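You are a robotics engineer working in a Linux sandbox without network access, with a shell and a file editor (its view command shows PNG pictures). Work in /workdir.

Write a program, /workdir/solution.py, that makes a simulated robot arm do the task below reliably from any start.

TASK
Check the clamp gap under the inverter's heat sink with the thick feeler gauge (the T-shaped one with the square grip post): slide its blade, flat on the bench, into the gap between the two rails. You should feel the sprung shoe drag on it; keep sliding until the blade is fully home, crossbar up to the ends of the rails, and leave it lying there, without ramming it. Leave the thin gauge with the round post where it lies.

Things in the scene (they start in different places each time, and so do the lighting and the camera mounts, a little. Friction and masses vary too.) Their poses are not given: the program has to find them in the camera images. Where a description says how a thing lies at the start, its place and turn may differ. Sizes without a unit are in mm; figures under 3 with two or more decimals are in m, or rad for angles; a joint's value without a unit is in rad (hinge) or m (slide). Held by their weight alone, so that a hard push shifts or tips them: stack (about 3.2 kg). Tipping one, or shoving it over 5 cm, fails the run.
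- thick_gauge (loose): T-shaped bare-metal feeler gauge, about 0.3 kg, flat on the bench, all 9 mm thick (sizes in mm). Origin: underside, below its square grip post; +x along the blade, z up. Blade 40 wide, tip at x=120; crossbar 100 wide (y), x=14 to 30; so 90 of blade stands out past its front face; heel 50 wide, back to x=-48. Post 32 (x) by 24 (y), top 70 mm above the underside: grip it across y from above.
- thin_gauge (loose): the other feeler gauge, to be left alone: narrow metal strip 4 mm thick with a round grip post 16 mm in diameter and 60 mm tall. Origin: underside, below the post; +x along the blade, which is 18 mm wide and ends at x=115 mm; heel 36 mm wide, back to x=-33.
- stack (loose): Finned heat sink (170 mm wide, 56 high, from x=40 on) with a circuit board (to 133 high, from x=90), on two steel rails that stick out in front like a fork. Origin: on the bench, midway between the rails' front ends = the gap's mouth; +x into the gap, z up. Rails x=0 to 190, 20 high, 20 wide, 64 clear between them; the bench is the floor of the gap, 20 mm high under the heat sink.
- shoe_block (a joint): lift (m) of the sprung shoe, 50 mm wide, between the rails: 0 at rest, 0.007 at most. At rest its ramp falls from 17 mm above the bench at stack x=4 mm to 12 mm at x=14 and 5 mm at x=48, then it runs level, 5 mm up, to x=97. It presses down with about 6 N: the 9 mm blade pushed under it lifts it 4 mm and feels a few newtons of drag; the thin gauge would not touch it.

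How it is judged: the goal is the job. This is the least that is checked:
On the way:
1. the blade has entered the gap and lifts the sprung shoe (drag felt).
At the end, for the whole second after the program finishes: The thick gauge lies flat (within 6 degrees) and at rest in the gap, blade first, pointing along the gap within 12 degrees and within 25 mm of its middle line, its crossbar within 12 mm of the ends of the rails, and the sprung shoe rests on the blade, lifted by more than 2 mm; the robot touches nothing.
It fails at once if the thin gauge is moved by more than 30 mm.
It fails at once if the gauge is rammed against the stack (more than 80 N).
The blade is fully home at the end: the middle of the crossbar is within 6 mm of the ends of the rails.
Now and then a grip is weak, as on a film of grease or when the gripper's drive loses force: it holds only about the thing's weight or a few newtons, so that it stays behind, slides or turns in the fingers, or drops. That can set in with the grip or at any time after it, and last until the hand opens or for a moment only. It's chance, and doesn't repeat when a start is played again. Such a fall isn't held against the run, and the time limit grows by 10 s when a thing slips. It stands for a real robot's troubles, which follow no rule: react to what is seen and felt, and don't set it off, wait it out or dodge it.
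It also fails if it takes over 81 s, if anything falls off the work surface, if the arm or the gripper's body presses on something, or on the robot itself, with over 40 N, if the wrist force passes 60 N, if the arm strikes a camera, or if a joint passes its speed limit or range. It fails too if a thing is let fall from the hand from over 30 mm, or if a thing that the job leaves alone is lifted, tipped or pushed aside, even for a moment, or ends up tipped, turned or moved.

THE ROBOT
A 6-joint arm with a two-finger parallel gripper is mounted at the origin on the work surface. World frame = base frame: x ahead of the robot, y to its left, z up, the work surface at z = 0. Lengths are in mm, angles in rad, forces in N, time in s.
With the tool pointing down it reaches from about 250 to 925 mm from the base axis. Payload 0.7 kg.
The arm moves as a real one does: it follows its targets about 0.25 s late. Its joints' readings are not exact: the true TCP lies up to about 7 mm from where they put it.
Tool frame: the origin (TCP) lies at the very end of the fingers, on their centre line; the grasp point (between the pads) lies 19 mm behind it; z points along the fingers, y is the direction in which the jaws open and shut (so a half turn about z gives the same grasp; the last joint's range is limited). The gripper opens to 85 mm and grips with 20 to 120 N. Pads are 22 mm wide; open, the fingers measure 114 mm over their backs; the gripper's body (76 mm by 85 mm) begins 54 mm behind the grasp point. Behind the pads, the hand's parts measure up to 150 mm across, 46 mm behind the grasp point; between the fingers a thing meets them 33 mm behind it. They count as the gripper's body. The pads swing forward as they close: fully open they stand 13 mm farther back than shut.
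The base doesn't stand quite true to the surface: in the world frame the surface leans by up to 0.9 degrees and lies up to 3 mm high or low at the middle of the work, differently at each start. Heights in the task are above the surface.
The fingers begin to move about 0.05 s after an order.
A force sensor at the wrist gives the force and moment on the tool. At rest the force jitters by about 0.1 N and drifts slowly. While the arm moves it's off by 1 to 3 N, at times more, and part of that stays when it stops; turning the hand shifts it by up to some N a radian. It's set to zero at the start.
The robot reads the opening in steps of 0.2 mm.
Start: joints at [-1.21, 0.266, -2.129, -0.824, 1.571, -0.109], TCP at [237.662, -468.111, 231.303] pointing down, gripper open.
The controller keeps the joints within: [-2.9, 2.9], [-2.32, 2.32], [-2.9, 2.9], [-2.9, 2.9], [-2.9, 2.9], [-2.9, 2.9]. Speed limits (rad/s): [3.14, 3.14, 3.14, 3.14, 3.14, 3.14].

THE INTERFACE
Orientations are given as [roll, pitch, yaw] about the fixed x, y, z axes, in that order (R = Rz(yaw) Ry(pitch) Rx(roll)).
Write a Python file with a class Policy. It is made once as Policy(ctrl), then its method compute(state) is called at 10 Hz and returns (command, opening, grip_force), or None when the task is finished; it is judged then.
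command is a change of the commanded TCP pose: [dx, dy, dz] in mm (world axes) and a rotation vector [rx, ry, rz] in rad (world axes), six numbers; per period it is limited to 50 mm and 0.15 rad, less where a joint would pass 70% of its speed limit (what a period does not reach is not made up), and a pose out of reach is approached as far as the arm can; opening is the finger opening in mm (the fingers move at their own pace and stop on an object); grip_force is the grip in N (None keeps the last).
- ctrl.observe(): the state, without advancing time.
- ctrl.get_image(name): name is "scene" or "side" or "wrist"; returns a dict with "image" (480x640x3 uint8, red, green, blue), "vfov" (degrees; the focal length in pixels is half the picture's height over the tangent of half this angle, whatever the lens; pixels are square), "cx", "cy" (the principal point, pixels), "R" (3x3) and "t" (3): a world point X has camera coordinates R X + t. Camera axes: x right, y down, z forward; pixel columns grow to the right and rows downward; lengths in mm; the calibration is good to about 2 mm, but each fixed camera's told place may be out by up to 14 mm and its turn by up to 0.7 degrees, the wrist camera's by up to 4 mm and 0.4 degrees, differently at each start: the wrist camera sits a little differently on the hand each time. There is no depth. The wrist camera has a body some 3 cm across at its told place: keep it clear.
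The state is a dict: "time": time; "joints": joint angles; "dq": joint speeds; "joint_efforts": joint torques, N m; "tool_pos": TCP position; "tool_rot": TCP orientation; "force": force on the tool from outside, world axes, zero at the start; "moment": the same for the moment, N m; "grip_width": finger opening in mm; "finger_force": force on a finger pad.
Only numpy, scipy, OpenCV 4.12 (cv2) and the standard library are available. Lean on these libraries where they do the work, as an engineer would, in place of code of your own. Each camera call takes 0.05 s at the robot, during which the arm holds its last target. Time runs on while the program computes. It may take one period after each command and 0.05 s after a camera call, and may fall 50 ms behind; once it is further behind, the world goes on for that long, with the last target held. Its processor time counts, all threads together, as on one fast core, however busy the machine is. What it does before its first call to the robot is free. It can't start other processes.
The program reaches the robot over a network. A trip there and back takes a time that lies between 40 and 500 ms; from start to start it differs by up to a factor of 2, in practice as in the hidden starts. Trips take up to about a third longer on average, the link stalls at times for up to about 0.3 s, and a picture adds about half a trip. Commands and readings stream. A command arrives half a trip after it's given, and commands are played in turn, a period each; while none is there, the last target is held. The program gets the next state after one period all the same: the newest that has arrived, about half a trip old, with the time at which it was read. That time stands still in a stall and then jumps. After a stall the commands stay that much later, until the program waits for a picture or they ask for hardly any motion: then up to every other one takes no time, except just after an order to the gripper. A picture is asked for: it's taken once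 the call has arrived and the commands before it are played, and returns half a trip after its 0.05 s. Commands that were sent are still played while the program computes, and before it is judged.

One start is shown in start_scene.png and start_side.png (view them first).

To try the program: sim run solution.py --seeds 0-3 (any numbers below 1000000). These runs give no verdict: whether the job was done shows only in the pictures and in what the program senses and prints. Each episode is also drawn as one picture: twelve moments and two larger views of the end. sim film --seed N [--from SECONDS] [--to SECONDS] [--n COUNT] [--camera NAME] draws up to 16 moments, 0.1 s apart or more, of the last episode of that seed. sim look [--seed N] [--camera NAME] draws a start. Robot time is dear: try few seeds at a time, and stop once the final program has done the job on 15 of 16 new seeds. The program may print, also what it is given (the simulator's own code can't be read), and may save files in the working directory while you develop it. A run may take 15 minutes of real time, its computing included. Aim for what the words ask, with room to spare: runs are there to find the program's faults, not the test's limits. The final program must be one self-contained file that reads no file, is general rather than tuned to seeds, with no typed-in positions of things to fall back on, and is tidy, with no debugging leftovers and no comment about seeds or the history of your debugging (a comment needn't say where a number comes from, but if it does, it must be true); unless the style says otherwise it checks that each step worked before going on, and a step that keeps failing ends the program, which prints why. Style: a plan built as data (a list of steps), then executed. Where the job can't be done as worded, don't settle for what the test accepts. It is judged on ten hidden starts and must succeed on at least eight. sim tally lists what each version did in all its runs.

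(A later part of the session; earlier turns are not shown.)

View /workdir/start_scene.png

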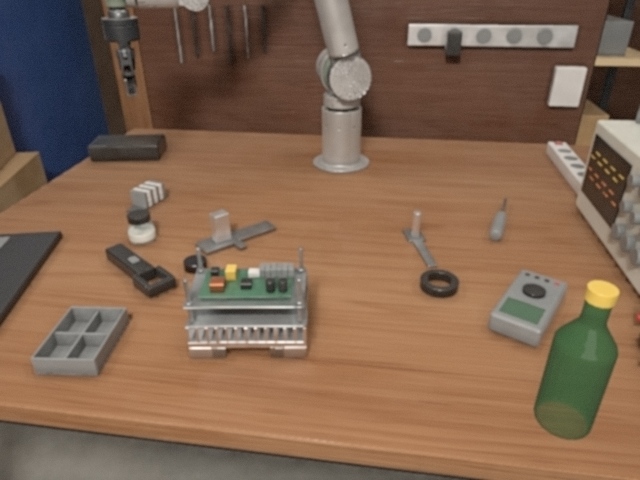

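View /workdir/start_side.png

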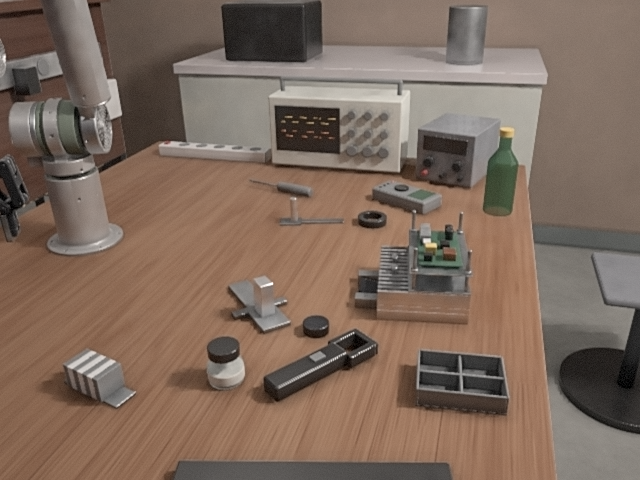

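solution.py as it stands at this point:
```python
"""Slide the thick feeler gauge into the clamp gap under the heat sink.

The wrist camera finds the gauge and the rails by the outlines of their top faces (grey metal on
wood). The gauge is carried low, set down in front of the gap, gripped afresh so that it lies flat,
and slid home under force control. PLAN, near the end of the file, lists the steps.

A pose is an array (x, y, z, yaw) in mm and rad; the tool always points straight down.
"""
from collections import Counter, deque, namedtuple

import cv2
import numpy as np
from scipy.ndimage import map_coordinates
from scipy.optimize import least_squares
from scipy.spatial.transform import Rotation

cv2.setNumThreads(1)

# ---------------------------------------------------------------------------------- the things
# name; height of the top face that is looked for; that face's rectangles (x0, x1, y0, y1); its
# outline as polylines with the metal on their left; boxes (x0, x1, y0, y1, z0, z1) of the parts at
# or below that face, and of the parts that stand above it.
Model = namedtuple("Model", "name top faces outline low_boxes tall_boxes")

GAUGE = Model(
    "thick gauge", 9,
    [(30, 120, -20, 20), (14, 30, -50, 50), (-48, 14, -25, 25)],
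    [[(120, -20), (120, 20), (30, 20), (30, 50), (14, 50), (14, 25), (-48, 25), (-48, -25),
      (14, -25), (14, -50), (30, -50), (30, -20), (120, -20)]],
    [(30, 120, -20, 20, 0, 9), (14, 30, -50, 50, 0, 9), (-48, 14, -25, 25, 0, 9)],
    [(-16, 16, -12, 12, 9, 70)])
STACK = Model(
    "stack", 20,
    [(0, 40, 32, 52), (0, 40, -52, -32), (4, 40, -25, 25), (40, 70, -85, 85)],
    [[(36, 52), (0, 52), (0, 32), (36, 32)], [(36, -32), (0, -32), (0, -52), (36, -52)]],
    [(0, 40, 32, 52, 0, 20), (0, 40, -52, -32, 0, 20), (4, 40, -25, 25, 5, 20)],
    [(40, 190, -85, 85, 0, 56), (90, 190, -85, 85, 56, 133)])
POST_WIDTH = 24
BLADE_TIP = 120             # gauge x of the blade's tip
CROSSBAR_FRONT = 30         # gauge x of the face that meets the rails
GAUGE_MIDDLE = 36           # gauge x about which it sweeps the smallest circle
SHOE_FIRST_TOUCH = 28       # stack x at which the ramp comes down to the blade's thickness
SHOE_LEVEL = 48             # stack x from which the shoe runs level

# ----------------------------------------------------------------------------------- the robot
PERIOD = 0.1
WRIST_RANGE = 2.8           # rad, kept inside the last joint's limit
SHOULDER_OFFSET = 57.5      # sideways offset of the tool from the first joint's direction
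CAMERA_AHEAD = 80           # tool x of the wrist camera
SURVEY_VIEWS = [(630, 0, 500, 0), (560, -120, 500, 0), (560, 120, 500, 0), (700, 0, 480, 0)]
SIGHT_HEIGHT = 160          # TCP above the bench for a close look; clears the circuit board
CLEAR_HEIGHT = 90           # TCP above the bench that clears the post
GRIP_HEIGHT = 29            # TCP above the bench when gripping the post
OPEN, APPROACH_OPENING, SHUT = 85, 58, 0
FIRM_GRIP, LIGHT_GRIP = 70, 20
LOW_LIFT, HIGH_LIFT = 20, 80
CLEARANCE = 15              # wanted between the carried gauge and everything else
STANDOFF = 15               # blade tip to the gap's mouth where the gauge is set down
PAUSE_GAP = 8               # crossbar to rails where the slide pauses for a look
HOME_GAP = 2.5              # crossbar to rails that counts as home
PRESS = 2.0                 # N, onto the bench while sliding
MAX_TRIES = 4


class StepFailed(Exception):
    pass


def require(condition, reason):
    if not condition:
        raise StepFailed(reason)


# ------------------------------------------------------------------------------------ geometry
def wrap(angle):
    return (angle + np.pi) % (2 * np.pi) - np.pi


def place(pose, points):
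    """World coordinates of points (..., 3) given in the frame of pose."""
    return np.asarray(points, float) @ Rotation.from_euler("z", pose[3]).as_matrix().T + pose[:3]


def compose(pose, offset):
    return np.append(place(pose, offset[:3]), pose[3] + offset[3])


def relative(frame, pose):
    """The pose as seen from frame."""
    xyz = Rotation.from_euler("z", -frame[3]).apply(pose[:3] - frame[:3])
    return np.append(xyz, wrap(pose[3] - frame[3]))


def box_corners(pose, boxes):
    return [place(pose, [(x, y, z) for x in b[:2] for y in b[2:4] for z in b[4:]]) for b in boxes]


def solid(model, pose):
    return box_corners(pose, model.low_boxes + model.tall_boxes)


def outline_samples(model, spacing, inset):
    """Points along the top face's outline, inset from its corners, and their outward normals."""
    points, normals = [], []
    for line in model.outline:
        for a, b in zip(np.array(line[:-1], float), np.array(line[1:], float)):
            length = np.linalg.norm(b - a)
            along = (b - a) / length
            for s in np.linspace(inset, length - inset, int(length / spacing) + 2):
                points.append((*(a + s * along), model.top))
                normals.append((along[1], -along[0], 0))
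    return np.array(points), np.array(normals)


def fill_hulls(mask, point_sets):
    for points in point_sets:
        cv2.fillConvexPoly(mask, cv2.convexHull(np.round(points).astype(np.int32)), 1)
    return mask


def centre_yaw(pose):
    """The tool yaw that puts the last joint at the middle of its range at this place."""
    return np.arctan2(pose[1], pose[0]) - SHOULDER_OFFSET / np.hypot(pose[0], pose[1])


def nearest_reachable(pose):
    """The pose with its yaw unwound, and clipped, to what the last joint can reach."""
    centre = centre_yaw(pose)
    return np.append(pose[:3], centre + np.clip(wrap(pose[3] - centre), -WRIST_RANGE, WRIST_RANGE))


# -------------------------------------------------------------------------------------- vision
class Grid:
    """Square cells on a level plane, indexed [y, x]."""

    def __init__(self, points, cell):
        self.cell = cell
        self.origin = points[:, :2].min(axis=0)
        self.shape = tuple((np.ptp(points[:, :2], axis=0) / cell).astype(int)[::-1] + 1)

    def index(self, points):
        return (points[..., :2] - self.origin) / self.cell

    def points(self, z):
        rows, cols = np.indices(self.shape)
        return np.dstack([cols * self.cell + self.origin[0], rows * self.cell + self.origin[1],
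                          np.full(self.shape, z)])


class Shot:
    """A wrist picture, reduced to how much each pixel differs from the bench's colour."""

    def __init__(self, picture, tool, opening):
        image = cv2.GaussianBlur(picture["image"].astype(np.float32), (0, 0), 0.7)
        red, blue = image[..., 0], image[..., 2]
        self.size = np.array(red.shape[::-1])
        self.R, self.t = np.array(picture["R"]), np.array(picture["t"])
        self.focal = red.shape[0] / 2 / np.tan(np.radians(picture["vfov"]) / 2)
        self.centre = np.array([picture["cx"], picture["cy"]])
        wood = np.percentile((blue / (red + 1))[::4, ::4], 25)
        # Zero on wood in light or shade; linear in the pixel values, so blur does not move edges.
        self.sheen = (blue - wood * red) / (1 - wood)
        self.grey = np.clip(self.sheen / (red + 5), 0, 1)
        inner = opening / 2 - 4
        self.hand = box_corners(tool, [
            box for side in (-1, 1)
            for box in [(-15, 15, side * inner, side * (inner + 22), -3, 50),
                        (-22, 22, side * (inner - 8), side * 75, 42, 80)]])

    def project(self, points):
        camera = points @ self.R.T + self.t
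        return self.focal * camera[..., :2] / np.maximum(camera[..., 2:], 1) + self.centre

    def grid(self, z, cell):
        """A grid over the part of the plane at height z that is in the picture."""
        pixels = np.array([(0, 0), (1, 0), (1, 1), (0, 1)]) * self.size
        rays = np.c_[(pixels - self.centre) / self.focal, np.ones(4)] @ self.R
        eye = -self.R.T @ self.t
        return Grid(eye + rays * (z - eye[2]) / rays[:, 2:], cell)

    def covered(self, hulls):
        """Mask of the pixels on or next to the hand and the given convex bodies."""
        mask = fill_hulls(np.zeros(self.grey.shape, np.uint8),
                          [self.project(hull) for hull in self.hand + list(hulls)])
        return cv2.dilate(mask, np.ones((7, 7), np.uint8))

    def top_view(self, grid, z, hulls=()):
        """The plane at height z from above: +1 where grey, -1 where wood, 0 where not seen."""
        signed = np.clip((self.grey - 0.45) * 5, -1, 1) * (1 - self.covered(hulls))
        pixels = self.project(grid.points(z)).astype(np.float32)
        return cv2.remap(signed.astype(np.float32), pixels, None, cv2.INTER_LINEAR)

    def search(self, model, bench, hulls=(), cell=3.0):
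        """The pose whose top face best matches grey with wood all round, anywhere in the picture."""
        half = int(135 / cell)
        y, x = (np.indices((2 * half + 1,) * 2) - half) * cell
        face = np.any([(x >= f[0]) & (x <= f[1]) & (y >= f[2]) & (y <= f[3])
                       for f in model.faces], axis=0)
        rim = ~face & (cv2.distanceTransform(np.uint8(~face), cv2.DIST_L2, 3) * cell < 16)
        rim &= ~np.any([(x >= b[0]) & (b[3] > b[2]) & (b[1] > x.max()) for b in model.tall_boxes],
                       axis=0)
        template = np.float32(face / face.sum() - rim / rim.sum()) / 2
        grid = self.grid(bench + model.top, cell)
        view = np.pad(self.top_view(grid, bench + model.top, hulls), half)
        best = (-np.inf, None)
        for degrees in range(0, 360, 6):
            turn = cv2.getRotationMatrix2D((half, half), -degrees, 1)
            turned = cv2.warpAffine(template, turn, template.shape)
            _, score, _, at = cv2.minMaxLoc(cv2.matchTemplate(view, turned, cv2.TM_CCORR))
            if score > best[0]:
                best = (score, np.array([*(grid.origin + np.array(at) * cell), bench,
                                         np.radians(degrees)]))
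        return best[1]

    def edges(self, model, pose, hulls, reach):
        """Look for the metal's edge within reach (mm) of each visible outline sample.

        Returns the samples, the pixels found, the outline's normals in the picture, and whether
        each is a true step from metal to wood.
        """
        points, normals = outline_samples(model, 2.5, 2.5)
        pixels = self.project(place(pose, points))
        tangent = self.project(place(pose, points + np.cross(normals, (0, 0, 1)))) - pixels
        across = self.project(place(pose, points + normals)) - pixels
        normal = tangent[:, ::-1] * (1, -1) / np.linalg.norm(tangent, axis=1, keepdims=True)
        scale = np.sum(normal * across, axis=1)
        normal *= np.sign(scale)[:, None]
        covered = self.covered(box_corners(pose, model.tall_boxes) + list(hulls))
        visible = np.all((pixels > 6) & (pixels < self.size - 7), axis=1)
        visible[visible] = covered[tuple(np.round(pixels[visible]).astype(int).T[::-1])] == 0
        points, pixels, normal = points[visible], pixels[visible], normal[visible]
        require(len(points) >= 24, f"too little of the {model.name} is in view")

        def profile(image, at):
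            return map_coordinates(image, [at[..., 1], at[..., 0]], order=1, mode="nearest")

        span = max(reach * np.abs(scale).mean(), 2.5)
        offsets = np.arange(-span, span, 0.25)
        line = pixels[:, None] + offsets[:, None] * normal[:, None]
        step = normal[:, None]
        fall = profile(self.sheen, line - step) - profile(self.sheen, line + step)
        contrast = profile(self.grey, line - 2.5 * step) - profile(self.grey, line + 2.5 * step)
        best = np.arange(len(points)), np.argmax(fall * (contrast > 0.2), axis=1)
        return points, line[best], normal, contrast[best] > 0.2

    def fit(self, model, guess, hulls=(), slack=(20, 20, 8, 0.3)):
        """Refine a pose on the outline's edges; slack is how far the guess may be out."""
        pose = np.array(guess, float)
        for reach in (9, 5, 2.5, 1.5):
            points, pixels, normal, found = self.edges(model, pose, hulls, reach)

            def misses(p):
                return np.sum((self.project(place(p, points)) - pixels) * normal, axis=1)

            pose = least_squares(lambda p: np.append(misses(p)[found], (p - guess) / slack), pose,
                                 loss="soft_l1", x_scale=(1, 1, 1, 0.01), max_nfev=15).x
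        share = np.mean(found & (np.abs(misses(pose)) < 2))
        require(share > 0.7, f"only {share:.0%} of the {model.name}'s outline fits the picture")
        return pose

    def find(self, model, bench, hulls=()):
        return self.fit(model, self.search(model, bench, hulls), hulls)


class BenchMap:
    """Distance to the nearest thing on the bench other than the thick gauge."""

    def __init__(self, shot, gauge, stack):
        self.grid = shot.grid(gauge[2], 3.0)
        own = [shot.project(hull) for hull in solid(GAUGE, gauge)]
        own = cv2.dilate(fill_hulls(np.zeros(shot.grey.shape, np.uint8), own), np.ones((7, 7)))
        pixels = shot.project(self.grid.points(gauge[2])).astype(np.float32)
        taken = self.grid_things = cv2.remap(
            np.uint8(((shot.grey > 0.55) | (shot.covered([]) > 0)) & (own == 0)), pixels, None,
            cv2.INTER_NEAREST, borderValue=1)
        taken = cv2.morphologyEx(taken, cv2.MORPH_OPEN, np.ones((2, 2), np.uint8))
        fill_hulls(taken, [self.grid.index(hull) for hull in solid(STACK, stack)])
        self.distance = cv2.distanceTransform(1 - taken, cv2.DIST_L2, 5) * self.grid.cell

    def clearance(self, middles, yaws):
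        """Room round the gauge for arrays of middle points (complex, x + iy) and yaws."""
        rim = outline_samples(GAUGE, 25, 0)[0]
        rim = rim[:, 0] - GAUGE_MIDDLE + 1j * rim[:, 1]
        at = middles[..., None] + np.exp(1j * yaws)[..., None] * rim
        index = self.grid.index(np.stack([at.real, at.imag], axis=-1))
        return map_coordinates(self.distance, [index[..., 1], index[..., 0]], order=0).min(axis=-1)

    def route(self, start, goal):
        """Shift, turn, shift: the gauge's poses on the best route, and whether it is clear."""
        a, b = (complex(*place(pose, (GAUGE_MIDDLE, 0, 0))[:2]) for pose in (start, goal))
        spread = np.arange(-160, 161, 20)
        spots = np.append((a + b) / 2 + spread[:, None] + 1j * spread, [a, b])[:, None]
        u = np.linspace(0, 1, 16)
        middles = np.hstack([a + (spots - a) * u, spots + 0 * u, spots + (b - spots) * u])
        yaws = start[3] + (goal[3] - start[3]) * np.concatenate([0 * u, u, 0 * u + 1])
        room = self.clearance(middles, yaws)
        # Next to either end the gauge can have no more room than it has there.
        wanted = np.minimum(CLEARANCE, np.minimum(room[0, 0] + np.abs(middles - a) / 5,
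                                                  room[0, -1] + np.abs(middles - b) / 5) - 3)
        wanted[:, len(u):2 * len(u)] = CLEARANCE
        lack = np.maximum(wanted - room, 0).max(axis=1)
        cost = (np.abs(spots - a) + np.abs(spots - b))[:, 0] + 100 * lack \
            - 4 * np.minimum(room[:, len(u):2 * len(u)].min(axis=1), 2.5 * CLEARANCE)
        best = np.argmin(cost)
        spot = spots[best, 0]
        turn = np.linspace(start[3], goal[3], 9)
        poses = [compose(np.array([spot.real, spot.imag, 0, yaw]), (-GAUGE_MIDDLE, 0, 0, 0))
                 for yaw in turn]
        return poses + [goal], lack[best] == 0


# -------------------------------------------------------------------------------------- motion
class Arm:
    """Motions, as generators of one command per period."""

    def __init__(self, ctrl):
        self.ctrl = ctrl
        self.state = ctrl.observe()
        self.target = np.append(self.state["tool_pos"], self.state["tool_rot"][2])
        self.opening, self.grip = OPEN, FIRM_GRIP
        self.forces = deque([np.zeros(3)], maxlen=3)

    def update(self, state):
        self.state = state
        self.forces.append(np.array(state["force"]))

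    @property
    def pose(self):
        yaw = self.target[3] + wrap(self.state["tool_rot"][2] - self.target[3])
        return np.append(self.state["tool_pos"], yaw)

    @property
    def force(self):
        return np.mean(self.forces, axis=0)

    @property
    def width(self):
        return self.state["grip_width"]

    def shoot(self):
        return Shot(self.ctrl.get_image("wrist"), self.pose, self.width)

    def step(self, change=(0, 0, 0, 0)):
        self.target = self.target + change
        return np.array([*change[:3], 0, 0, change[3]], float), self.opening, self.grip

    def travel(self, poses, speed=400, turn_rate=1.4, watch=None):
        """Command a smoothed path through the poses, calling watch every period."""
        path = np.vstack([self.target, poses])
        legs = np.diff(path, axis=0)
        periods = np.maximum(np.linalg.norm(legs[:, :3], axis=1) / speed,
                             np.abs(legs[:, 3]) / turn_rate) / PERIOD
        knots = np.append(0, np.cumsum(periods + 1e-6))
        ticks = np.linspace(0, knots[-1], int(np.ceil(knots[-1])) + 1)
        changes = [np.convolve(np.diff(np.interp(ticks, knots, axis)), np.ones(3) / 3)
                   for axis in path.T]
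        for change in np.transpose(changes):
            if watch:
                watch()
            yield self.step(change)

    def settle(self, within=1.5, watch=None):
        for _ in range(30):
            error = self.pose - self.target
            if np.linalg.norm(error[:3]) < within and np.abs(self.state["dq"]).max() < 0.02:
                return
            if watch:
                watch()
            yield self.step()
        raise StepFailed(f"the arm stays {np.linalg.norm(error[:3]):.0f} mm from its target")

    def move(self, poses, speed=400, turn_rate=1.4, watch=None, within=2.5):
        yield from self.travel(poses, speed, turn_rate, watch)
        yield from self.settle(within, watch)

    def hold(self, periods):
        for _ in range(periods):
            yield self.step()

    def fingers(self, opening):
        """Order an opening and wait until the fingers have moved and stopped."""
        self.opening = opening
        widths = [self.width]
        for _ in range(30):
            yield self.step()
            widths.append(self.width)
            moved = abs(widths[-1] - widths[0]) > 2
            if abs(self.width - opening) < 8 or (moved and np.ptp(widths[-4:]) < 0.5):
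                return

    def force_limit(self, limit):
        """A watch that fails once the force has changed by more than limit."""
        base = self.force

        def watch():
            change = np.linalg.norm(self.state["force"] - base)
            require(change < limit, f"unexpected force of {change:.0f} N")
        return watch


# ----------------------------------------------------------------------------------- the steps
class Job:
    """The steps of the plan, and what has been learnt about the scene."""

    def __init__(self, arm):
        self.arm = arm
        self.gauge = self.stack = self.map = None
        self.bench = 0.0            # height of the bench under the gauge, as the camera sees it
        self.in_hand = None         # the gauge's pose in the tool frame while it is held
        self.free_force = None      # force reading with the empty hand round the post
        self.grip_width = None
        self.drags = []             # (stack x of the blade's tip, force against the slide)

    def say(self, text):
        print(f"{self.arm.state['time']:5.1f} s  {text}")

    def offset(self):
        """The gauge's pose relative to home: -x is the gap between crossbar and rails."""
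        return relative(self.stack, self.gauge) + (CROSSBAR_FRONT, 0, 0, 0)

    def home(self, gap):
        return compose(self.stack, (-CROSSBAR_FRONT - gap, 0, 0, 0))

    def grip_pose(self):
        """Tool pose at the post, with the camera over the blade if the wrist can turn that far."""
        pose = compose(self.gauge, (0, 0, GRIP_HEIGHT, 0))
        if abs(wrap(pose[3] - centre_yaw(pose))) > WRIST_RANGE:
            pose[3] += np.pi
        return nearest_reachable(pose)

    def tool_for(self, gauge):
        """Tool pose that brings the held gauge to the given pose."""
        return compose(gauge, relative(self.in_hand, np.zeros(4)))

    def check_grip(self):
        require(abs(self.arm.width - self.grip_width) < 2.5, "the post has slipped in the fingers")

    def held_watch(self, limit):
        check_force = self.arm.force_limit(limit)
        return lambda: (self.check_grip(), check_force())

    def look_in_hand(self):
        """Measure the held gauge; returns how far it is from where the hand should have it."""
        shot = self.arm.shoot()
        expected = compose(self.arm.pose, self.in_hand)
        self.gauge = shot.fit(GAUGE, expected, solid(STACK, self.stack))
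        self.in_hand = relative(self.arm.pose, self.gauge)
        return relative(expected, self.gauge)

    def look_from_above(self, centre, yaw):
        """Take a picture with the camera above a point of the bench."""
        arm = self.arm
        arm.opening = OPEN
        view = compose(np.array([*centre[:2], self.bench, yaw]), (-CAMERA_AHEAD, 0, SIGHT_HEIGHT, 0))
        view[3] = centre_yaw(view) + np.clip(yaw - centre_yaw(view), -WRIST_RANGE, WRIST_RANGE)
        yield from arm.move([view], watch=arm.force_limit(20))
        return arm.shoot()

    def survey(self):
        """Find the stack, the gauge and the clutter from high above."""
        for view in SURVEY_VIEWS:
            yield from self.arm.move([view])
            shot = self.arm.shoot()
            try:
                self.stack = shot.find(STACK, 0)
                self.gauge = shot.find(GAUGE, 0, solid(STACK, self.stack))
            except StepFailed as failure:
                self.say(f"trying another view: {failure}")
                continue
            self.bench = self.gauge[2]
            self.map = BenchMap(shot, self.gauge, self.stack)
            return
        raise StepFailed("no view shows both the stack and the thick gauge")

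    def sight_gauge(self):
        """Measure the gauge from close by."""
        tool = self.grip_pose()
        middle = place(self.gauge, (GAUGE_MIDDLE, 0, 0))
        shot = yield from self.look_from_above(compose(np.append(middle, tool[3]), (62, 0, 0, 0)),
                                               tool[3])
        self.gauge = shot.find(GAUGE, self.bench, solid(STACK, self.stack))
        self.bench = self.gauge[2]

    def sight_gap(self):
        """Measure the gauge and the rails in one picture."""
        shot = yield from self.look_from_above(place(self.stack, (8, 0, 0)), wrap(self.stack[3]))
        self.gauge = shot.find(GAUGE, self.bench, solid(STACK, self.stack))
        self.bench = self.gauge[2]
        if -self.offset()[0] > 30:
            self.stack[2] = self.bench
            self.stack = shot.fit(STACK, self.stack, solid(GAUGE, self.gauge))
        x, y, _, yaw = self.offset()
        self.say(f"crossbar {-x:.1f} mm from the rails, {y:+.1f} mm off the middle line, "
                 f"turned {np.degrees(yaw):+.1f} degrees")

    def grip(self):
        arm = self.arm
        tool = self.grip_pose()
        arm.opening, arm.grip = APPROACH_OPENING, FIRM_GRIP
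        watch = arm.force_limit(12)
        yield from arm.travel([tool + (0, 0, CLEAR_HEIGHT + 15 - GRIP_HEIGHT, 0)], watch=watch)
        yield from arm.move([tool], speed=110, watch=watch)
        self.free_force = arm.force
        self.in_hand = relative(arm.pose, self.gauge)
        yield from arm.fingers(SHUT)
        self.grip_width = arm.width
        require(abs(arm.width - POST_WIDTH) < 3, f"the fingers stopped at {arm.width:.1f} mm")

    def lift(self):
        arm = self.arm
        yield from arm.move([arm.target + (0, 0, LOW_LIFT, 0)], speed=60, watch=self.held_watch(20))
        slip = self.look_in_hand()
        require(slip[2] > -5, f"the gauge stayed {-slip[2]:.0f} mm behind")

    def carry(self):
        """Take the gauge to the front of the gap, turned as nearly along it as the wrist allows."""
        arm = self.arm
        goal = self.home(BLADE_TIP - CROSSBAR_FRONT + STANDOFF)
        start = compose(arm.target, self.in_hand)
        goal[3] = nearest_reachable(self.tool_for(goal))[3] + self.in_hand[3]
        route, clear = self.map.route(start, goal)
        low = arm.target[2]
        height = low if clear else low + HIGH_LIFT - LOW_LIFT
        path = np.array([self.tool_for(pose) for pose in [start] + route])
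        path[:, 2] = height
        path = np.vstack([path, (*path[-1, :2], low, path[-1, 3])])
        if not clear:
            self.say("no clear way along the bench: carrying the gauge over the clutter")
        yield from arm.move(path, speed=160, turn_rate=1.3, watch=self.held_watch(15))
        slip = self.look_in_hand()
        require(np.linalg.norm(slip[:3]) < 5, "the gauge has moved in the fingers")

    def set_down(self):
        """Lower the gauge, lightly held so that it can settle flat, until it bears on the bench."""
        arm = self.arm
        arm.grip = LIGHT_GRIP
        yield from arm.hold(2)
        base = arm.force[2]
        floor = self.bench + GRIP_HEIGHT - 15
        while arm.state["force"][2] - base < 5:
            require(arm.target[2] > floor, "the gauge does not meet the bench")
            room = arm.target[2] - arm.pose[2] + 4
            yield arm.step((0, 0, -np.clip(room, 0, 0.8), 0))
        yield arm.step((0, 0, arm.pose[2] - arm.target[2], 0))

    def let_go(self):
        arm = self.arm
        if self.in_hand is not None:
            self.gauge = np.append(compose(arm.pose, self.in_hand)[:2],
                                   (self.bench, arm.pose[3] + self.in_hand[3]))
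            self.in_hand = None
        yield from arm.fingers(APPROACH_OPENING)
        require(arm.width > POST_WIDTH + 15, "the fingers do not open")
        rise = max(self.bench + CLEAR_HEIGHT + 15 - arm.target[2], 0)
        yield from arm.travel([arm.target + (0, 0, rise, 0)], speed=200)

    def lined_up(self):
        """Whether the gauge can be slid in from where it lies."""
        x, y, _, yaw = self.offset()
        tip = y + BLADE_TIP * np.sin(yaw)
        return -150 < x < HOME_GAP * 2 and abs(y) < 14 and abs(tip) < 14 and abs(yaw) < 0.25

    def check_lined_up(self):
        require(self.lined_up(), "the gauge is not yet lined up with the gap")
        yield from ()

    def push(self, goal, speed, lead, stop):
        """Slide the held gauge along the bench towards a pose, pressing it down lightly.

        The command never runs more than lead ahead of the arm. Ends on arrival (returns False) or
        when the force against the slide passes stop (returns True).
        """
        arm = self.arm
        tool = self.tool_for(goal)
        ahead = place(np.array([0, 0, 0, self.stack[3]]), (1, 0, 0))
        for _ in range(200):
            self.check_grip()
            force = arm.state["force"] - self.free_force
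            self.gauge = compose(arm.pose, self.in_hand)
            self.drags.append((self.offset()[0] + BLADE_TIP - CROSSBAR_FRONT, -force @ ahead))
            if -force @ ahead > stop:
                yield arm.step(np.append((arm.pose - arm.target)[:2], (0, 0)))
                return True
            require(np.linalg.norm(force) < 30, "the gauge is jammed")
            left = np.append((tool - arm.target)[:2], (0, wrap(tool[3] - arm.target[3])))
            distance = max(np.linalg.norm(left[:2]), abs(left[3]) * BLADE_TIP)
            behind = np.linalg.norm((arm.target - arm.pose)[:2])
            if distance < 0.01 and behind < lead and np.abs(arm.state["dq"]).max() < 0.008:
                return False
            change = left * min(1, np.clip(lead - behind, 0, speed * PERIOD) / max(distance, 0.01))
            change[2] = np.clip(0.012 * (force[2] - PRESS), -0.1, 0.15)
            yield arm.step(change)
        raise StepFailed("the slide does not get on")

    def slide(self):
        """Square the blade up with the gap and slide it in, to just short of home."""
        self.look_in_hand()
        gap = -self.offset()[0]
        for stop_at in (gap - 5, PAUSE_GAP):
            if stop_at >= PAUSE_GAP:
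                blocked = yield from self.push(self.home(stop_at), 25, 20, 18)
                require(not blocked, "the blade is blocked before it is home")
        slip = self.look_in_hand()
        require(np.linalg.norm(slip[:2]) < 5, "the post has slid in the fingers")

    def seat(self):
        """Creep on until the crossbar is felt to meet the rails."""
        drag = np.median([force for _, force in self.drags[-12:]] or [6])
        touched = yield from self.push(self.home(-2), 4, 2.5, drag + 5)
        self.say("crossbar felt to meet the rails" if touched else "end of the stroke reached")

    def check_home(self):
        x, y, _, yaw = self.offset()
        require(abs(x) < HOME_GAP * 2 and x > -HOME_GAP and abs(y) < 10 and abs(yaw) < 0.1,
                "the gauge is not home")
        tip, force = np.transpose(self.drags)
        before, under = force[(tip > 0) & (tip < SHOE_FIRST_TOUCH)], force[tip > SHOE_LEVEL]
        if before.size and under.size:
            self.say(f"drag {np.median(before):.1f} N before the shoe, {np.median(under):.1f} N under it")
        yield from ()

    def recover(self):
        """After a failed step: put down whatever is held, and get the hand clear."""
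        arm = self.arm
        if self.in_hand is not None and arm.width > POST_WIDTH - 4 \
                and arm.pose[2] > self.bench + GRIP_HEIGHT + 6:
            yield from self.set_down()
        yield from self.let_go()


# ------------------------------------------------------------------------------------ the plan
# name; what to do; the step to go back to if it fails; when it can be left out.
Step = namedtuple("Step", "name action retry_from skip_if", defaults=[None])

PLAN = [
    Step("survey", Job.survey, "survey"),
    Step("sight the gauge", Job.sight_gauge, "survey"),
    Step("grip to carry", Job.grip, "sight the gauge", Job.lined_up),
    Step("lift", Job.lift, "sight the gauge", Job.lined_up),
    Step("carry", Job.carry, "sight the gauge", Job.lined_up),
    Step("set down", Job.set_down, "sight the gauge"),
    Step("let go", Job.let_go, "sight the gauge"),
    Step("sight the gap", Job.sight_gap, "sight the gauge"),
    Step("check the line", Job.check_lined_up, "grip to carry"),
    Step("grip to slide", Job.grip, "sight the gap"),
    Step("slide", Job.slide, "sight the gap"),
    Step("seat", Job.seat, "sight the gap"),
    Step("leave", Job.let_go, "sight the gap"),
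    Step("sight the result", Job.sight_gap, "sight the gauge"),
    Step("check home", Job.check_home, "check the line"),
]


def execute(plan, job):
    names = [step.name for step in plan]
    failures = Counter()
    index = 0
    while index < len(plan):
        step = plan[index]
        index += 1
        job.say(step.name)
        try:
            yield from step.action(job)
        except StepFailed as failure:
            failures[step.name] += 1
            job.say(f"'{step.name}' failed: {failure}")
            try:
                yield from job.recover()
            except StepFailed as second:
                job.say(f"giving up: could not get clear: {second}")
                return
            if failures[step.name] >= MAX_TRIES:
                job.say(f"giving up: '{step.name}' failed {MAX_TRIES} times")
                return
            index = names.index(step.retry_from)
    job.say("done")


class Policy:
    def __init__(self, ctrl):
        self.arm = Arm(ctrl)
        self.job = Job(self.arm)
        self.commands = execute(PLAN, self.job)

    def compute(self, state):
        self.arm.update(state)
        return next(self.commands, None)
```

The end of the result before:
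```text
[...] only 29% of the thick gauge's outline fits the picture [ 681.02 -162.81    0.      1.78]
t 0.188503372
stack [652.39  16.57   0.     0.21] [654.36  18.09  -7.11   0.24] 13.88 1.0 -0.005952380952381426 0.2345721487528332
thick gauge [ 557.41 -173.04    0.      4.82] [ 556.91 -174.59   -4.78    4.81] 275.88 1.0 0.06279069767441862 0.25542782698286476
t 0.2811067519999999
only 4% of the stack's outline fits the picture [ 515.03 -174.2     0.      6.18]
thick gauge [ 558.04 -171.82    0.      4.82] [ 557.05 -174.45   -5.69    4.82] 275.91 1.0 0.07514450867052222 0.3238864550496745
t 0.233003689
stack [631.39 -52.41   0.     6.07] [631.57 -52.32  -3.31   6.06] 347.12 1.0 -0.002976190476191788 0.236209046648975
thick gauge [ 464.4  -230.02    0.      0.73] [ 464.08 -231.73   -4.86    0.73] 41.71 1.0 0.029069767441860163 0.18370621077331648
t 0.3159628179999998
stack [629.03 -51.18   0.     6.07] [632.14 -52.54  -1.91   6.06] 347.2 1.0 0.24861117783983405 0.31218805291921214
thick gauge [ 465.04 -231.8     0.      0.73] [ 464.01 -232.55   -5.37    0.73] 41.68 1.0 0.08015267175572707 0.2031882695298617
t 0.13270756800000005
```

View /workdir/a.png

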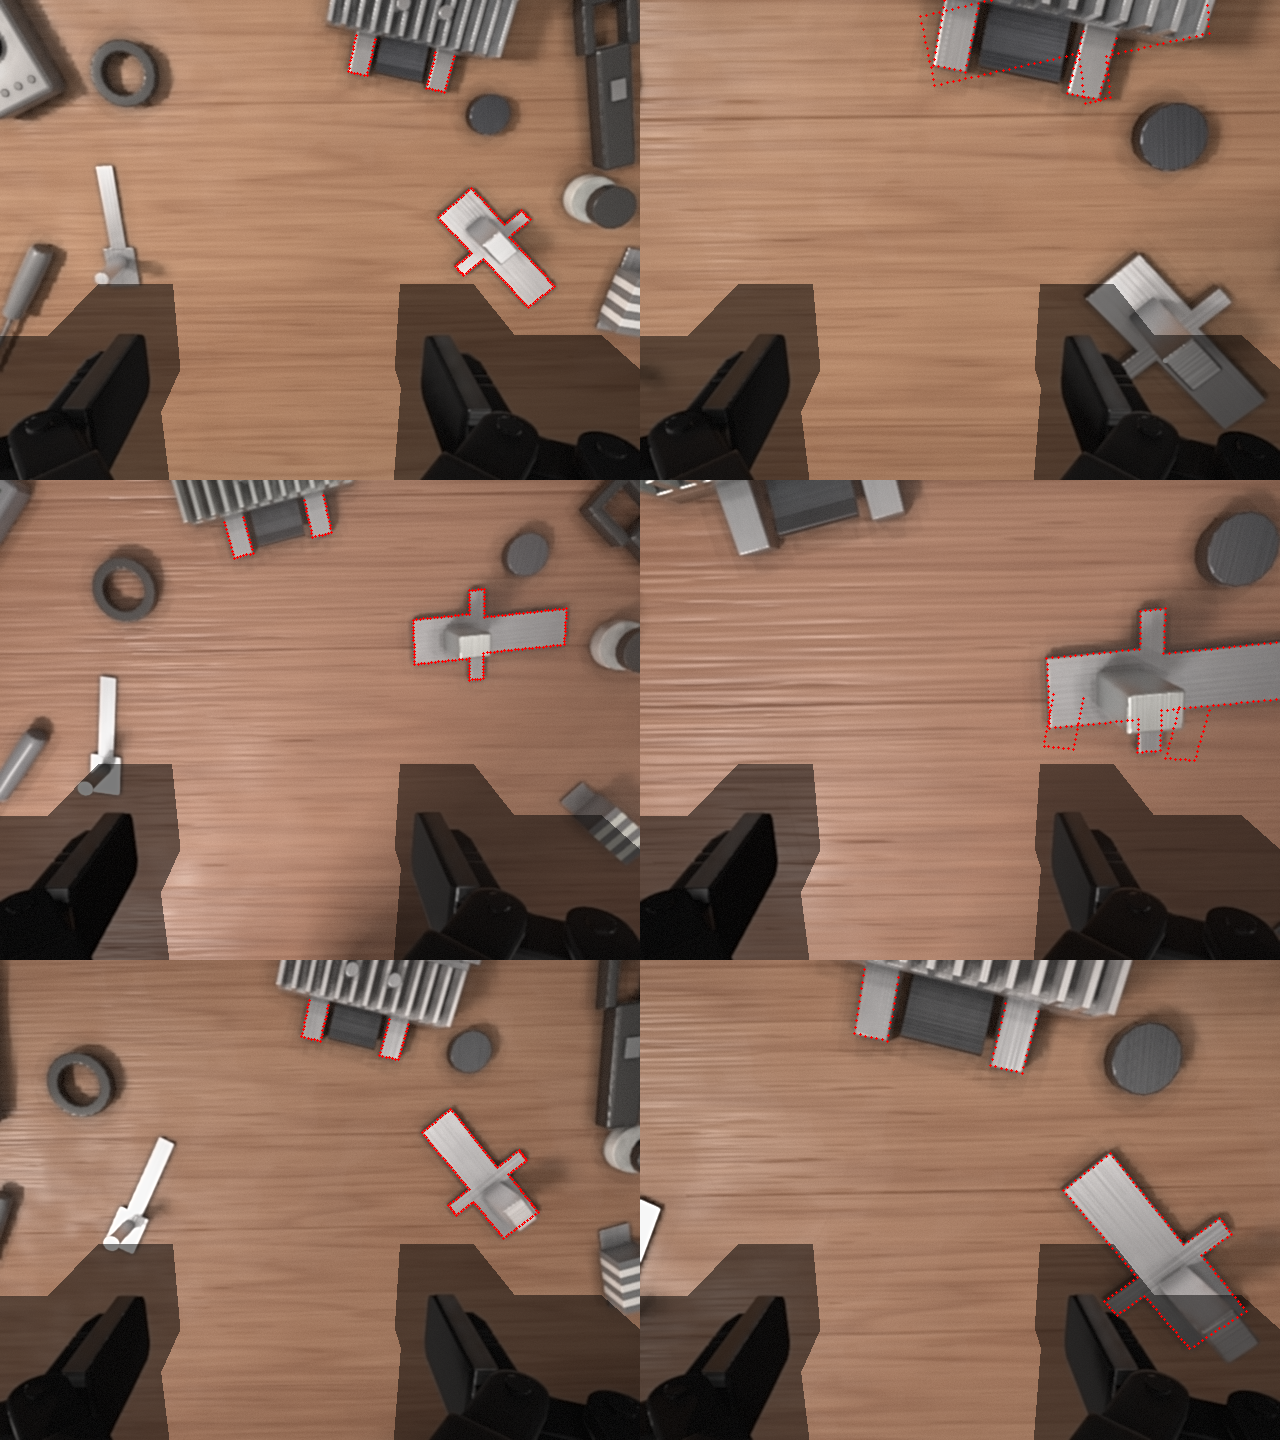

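```bash
cd /workdir; python3 - <<'E'
s=open('solution.py').read()
def rep(a,b):
    global s
    assert s.count(a)==1,a
    s=s.replace(a,b)
rep('''        inner = opening / 2 - 4
''','''        inner, back = opening / 2 - 4, 13 * (opening / OPEN) ** 3
''')
rep('''[(-15, 15, side * inner, side * (inner + 22), -3, 50),
                        (-22, 22, side * (inner - 8), side * 75, 42, 80)]])''','''[(-14, 14, side * inner, side * (inner + 20), back - 1, back + 45),
                        (-16, 16, side * (inner - 4), side * 75, back + 42, 80)]])''')
rep('''        rim &= ~np.any([(x >= b[0]) & (b[3] > b[2]) & (b[1] > x.max()) for b in model.tall_boxes],
                       axis=0)
''','''        for x0, x1, y0, y1, _, _ in model.tall_boxes:
            rim &= ~((x >= x0) & (x <= x1) & (y >= y0) & (y <= y1))
''')
rep("taken = self.grid_things = cv2","taken = cv2")
rep('''        return -150 < x < HOME_GAP * 2 and abs(y) < 14 and abs(tip) < 14 and abs(yaw) < 0.25
''','''        entered = x + BLADE_TIP * np.cos(yaw) > CROSSBAR_FRONT and x < 10 and abs(tip) < 32
        return entered or (-160 < x < 0 and abs(y) < 20 and abs(tip) < 20 and abs(yaw) < 0.25)

    def is_home(self):
        x, y, _, yaw = self.offset()
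        return -HOME_GAP < x < 10 and abs(y) < 12 and abs(yaw) < 0.1
''')
rep('''        x, y, _, yaw = self.offset()
        require(abs(x) < HOME_GAP * 2 and x > -HOME_GAP and abs(y) < 10 and abs(yaw) < 0.1,
                "the gauge is not home")
''','''        require(self.is_home(), "the gauge is not home")
''')
rep('''# name; what to do; the step to go back to if it fails; when it can be left out.
Step = namedtuple("Step", "name action retry_from skip_if", defaults=[None])''','''# name; what to do; the step to go back to if it fails; a test that, if true afterwards, skips ahead.
Step = namedtuple("Step", "name action retry_from skip_if skip_to", defaults=[None, None])''')
rep('''Job.sight_gauge, "survey")''','''Job.sight_gauge, "survey", Job.lined_up, "sight the gap")''')
s=s.replace('''"sight the gauge", Job.lined_up),''','''"sight the gauge"),''')
rep('''Step("sight the gap", Job.sight_gap, "sight the gauge")''','''Step("sight the gap", Job.sight_gap, "sight the gauge", Job.is_home, "check home")''')
rep('''            index = names.index(step.retry_from)
''','''            index = names.index(step.retry_from)
        else:
            if step.skip_if and step.skip_if(job):
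                index = names.index(step.skip_to)
''')
open('solution.py','w').write(s)
E
cat > tail.py <<'E'

import pickle, time as _t
np.set_printoptions(precision=2,suppress=True,linewidth=200)
_L=dict(log=[],pics=[],fits=[],say=[])
_P=Policy; _si=Shot.__init__; _fit=Shot.fit; _say=Job.say; _route=BenchMap.route
def si(s,pic,tool,op):
    _L['pics'].append((pic,tool,op)); s.n=len(_L['pics'])-1; _si(s,pic,tool,op)
def fit(s,m,g,hulls=(),**k):
    try: p=_fit(s,m,g,hulls,**k)
    except StepFailed: _L['fits'].append((s.n,m.name,np.array(g),None,list(hulls))); raise
    _L['fits'].append((s.n,m.name,np.array(g),p.copy(),list(hulls))); print('        fit',s.n,m.name,p[:3],round(np.degrees(wrap(p[3])),2),'d',relative(np.array(g),p)*(1,1,1,57.3)); return p
def say(s,t): _L['say'].append((len(_L['log']),t)); _say(s,t)
def route(s,a,b):
    r=_route(s,a,b); _L.setdefault('routes',[]).append((s.distance,s.grid.origin,a,r)); return r
Shot.__init__=si; Shot.fit=fit; Job.say=say; BenchMap.route=route
class Policy(_P):
    def compute(s,st):
        r=_P.compute(s,st); _L['log'].append((st,s.arm.target.copy(),s.arm.opening))
        if r is None or (st['time']>78 and not hasattr(s,'saved')):
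            s.saved=1; f=f'd/r_{int(_t.time()*100)%10**7}.pkl'; pickle.dump(_L,open(f,'wb')); print(f)
        return r
E
cat > show.py <<'E'
import pickle,sys,cv2,numpy as np
from solution import *
L=pickle.load(open(sys.argv[1],'rb')); ims=[]
for i,(pic,tool,op) in enumerate(L['pics']):
    s=Shot(pic,tool,op); I=pic['image'][...,::-1].copy(); c=s.covered([])>0; I[c]=I[c]*0.75
    for n,name,g,p,h in L['fits']:
        if n==i:
            m=GAUGE if name==GAUGE.name else STACK
            for q in s.project(place(g if p is None else p,outline_samples(m,4,0)[0])): cv2.circle(I,tuple(np.round(q).astype(int)),1,(0,0,255) if p is None else (0,200,0),-1)
    ims.append(I)
for D,o,a,(r,clear) in L.get('routes',[]):
    I=cv2.cvtColor(np.uint8(np.clip(D*8,0,255)),cv2.COLOR_GRAY2BGR)
    for p in [a]+r: cv2.polylines(I,[np.int32((place(p,outline_samples(GAUGE,50,0)[0])[:,:2]-o)/3)],True,(0,0,255))
    ims.append(cv2.resize(I.transpose(1,0,2)[::-1,::-1],(640,480)))
while len(ims)%3: ims.append(ims[0]*0)
cv2.imwrite('a.png',np.vstack([np.hstack(ims[i:i+3]) for i in range(0,len(ims),3)]))
E
cat > lg.py <<'E'
import pickle,sys,numpy as np
np.set_printoptions(precision=2,suppress=True,linewidth=200)
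L=pickle.load(open(sys.argv[1],'rb')); a,b=float(sys.argv[2]),float(sys.argv[3]); k=int(sys.argv[4]) if len(sys.argv)>4 else 1
for i,(st,t,op) in enumerate(L['log']):
    if a<=st['time']<=b:
        for j,x in L['say']:
            if j==i: print('--',x)
        if i%k==0: print(f"{st['time']:.2f}",st['tool_pos'],'lead',t[:3]-st['tool_pos'],'F',st['force'],'M',st['moment'],f"w {st['grip_width']:.1f} ff {st['finger_force']:.0f} dq {np.abs(st['dq']).max():.3f}")
E
cat solution.py tail.py > dev.py; sim run dev.py --seeds 0
```

```text
seed 0: ran (43.94 s, 0.13 s of it while the program computed)
  peaks (forces smoothed over 0.04 s; joint_speed as a share of its limit): {'wrist_N': 22.57, 'joint_speed': 0.41}
  printed:
      0.0 s  survey
            fit 0 stack [631.09 -52.32  -2.87] -12.9 d [ 0.76  1.11 -2.87 -0.9 ]
            fit 0 thick gauge [ 463.9  -231.42   -3.71] 41.68 d [-2.    1.06 -3.71 -0.32]
      2.8 s  sight the gauge
            fit 1 thick gauge [ 464.43 -231.95   -3.57] 41.77 d [-1.6   0.57  0.14 -0.23]
      6.1 s  grip to carry
     10.1 s  lift
            fit 2 thick gauge [ 464.6  -231.92   15.49] 41.73 d [ 0.21 -0.22  0.52 -0.04]
     11.5 s  carry
            fit 3 thick gauge [499.63 -22.8   15.58] -12.88 d [ 0.15  0.67 -1.99  0.03]
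     15.3 s  set down
     21.1 s  let go
     22.6 s  sight the gap
            fit 4 thick gauge [500.85 -22.77  -1.23] -12.91 d [ 2.81 -0.39  2.34 -0.91]
            fit 4 stack [632.47 -52.13  -1.94] -12.74 d [ 1.3   0.49 -0.71  0.16]
     24.4 s  crossbar 104.8 mm from the rails, -0.4 mm off the middle line, turned -0.2 degrees
     24.4 s  check the line
     24.4 s  grip to slide
     28.4 s  slide
            fit 5 thick gauge [500.96 -23.25  -2.6 ] -12.73 d [ 0.22 -0.77 -0.61  0.17]
            fit 6 thick gauge [595.43 -43.97  -2.33] -12.37 d [ 0.43 -0.01  0.56  0.37]
     34.6 s  seat
     38.8 s  end of the stroke reached
     38.8 s  leave
     40.2 s  sight the result
            fit 7 thick gauge [605.65 -45.01  -2.12] -12.93 d [ 0.37  0.63 -0.89 -0.93]
     41.7 s  crossbar -2.3 mm from the rails, +1.0 mm off the middle line, turned -0.2 degrees
     41.7 s  check home
     41.7 s  drag 0.7 N before the shoe, 7.7 N under it
     41.7 s  done
    d/r_1950552.pkl
seed 0 drawn, picture: /workdir/pics/film_5_0.png
1 run
```

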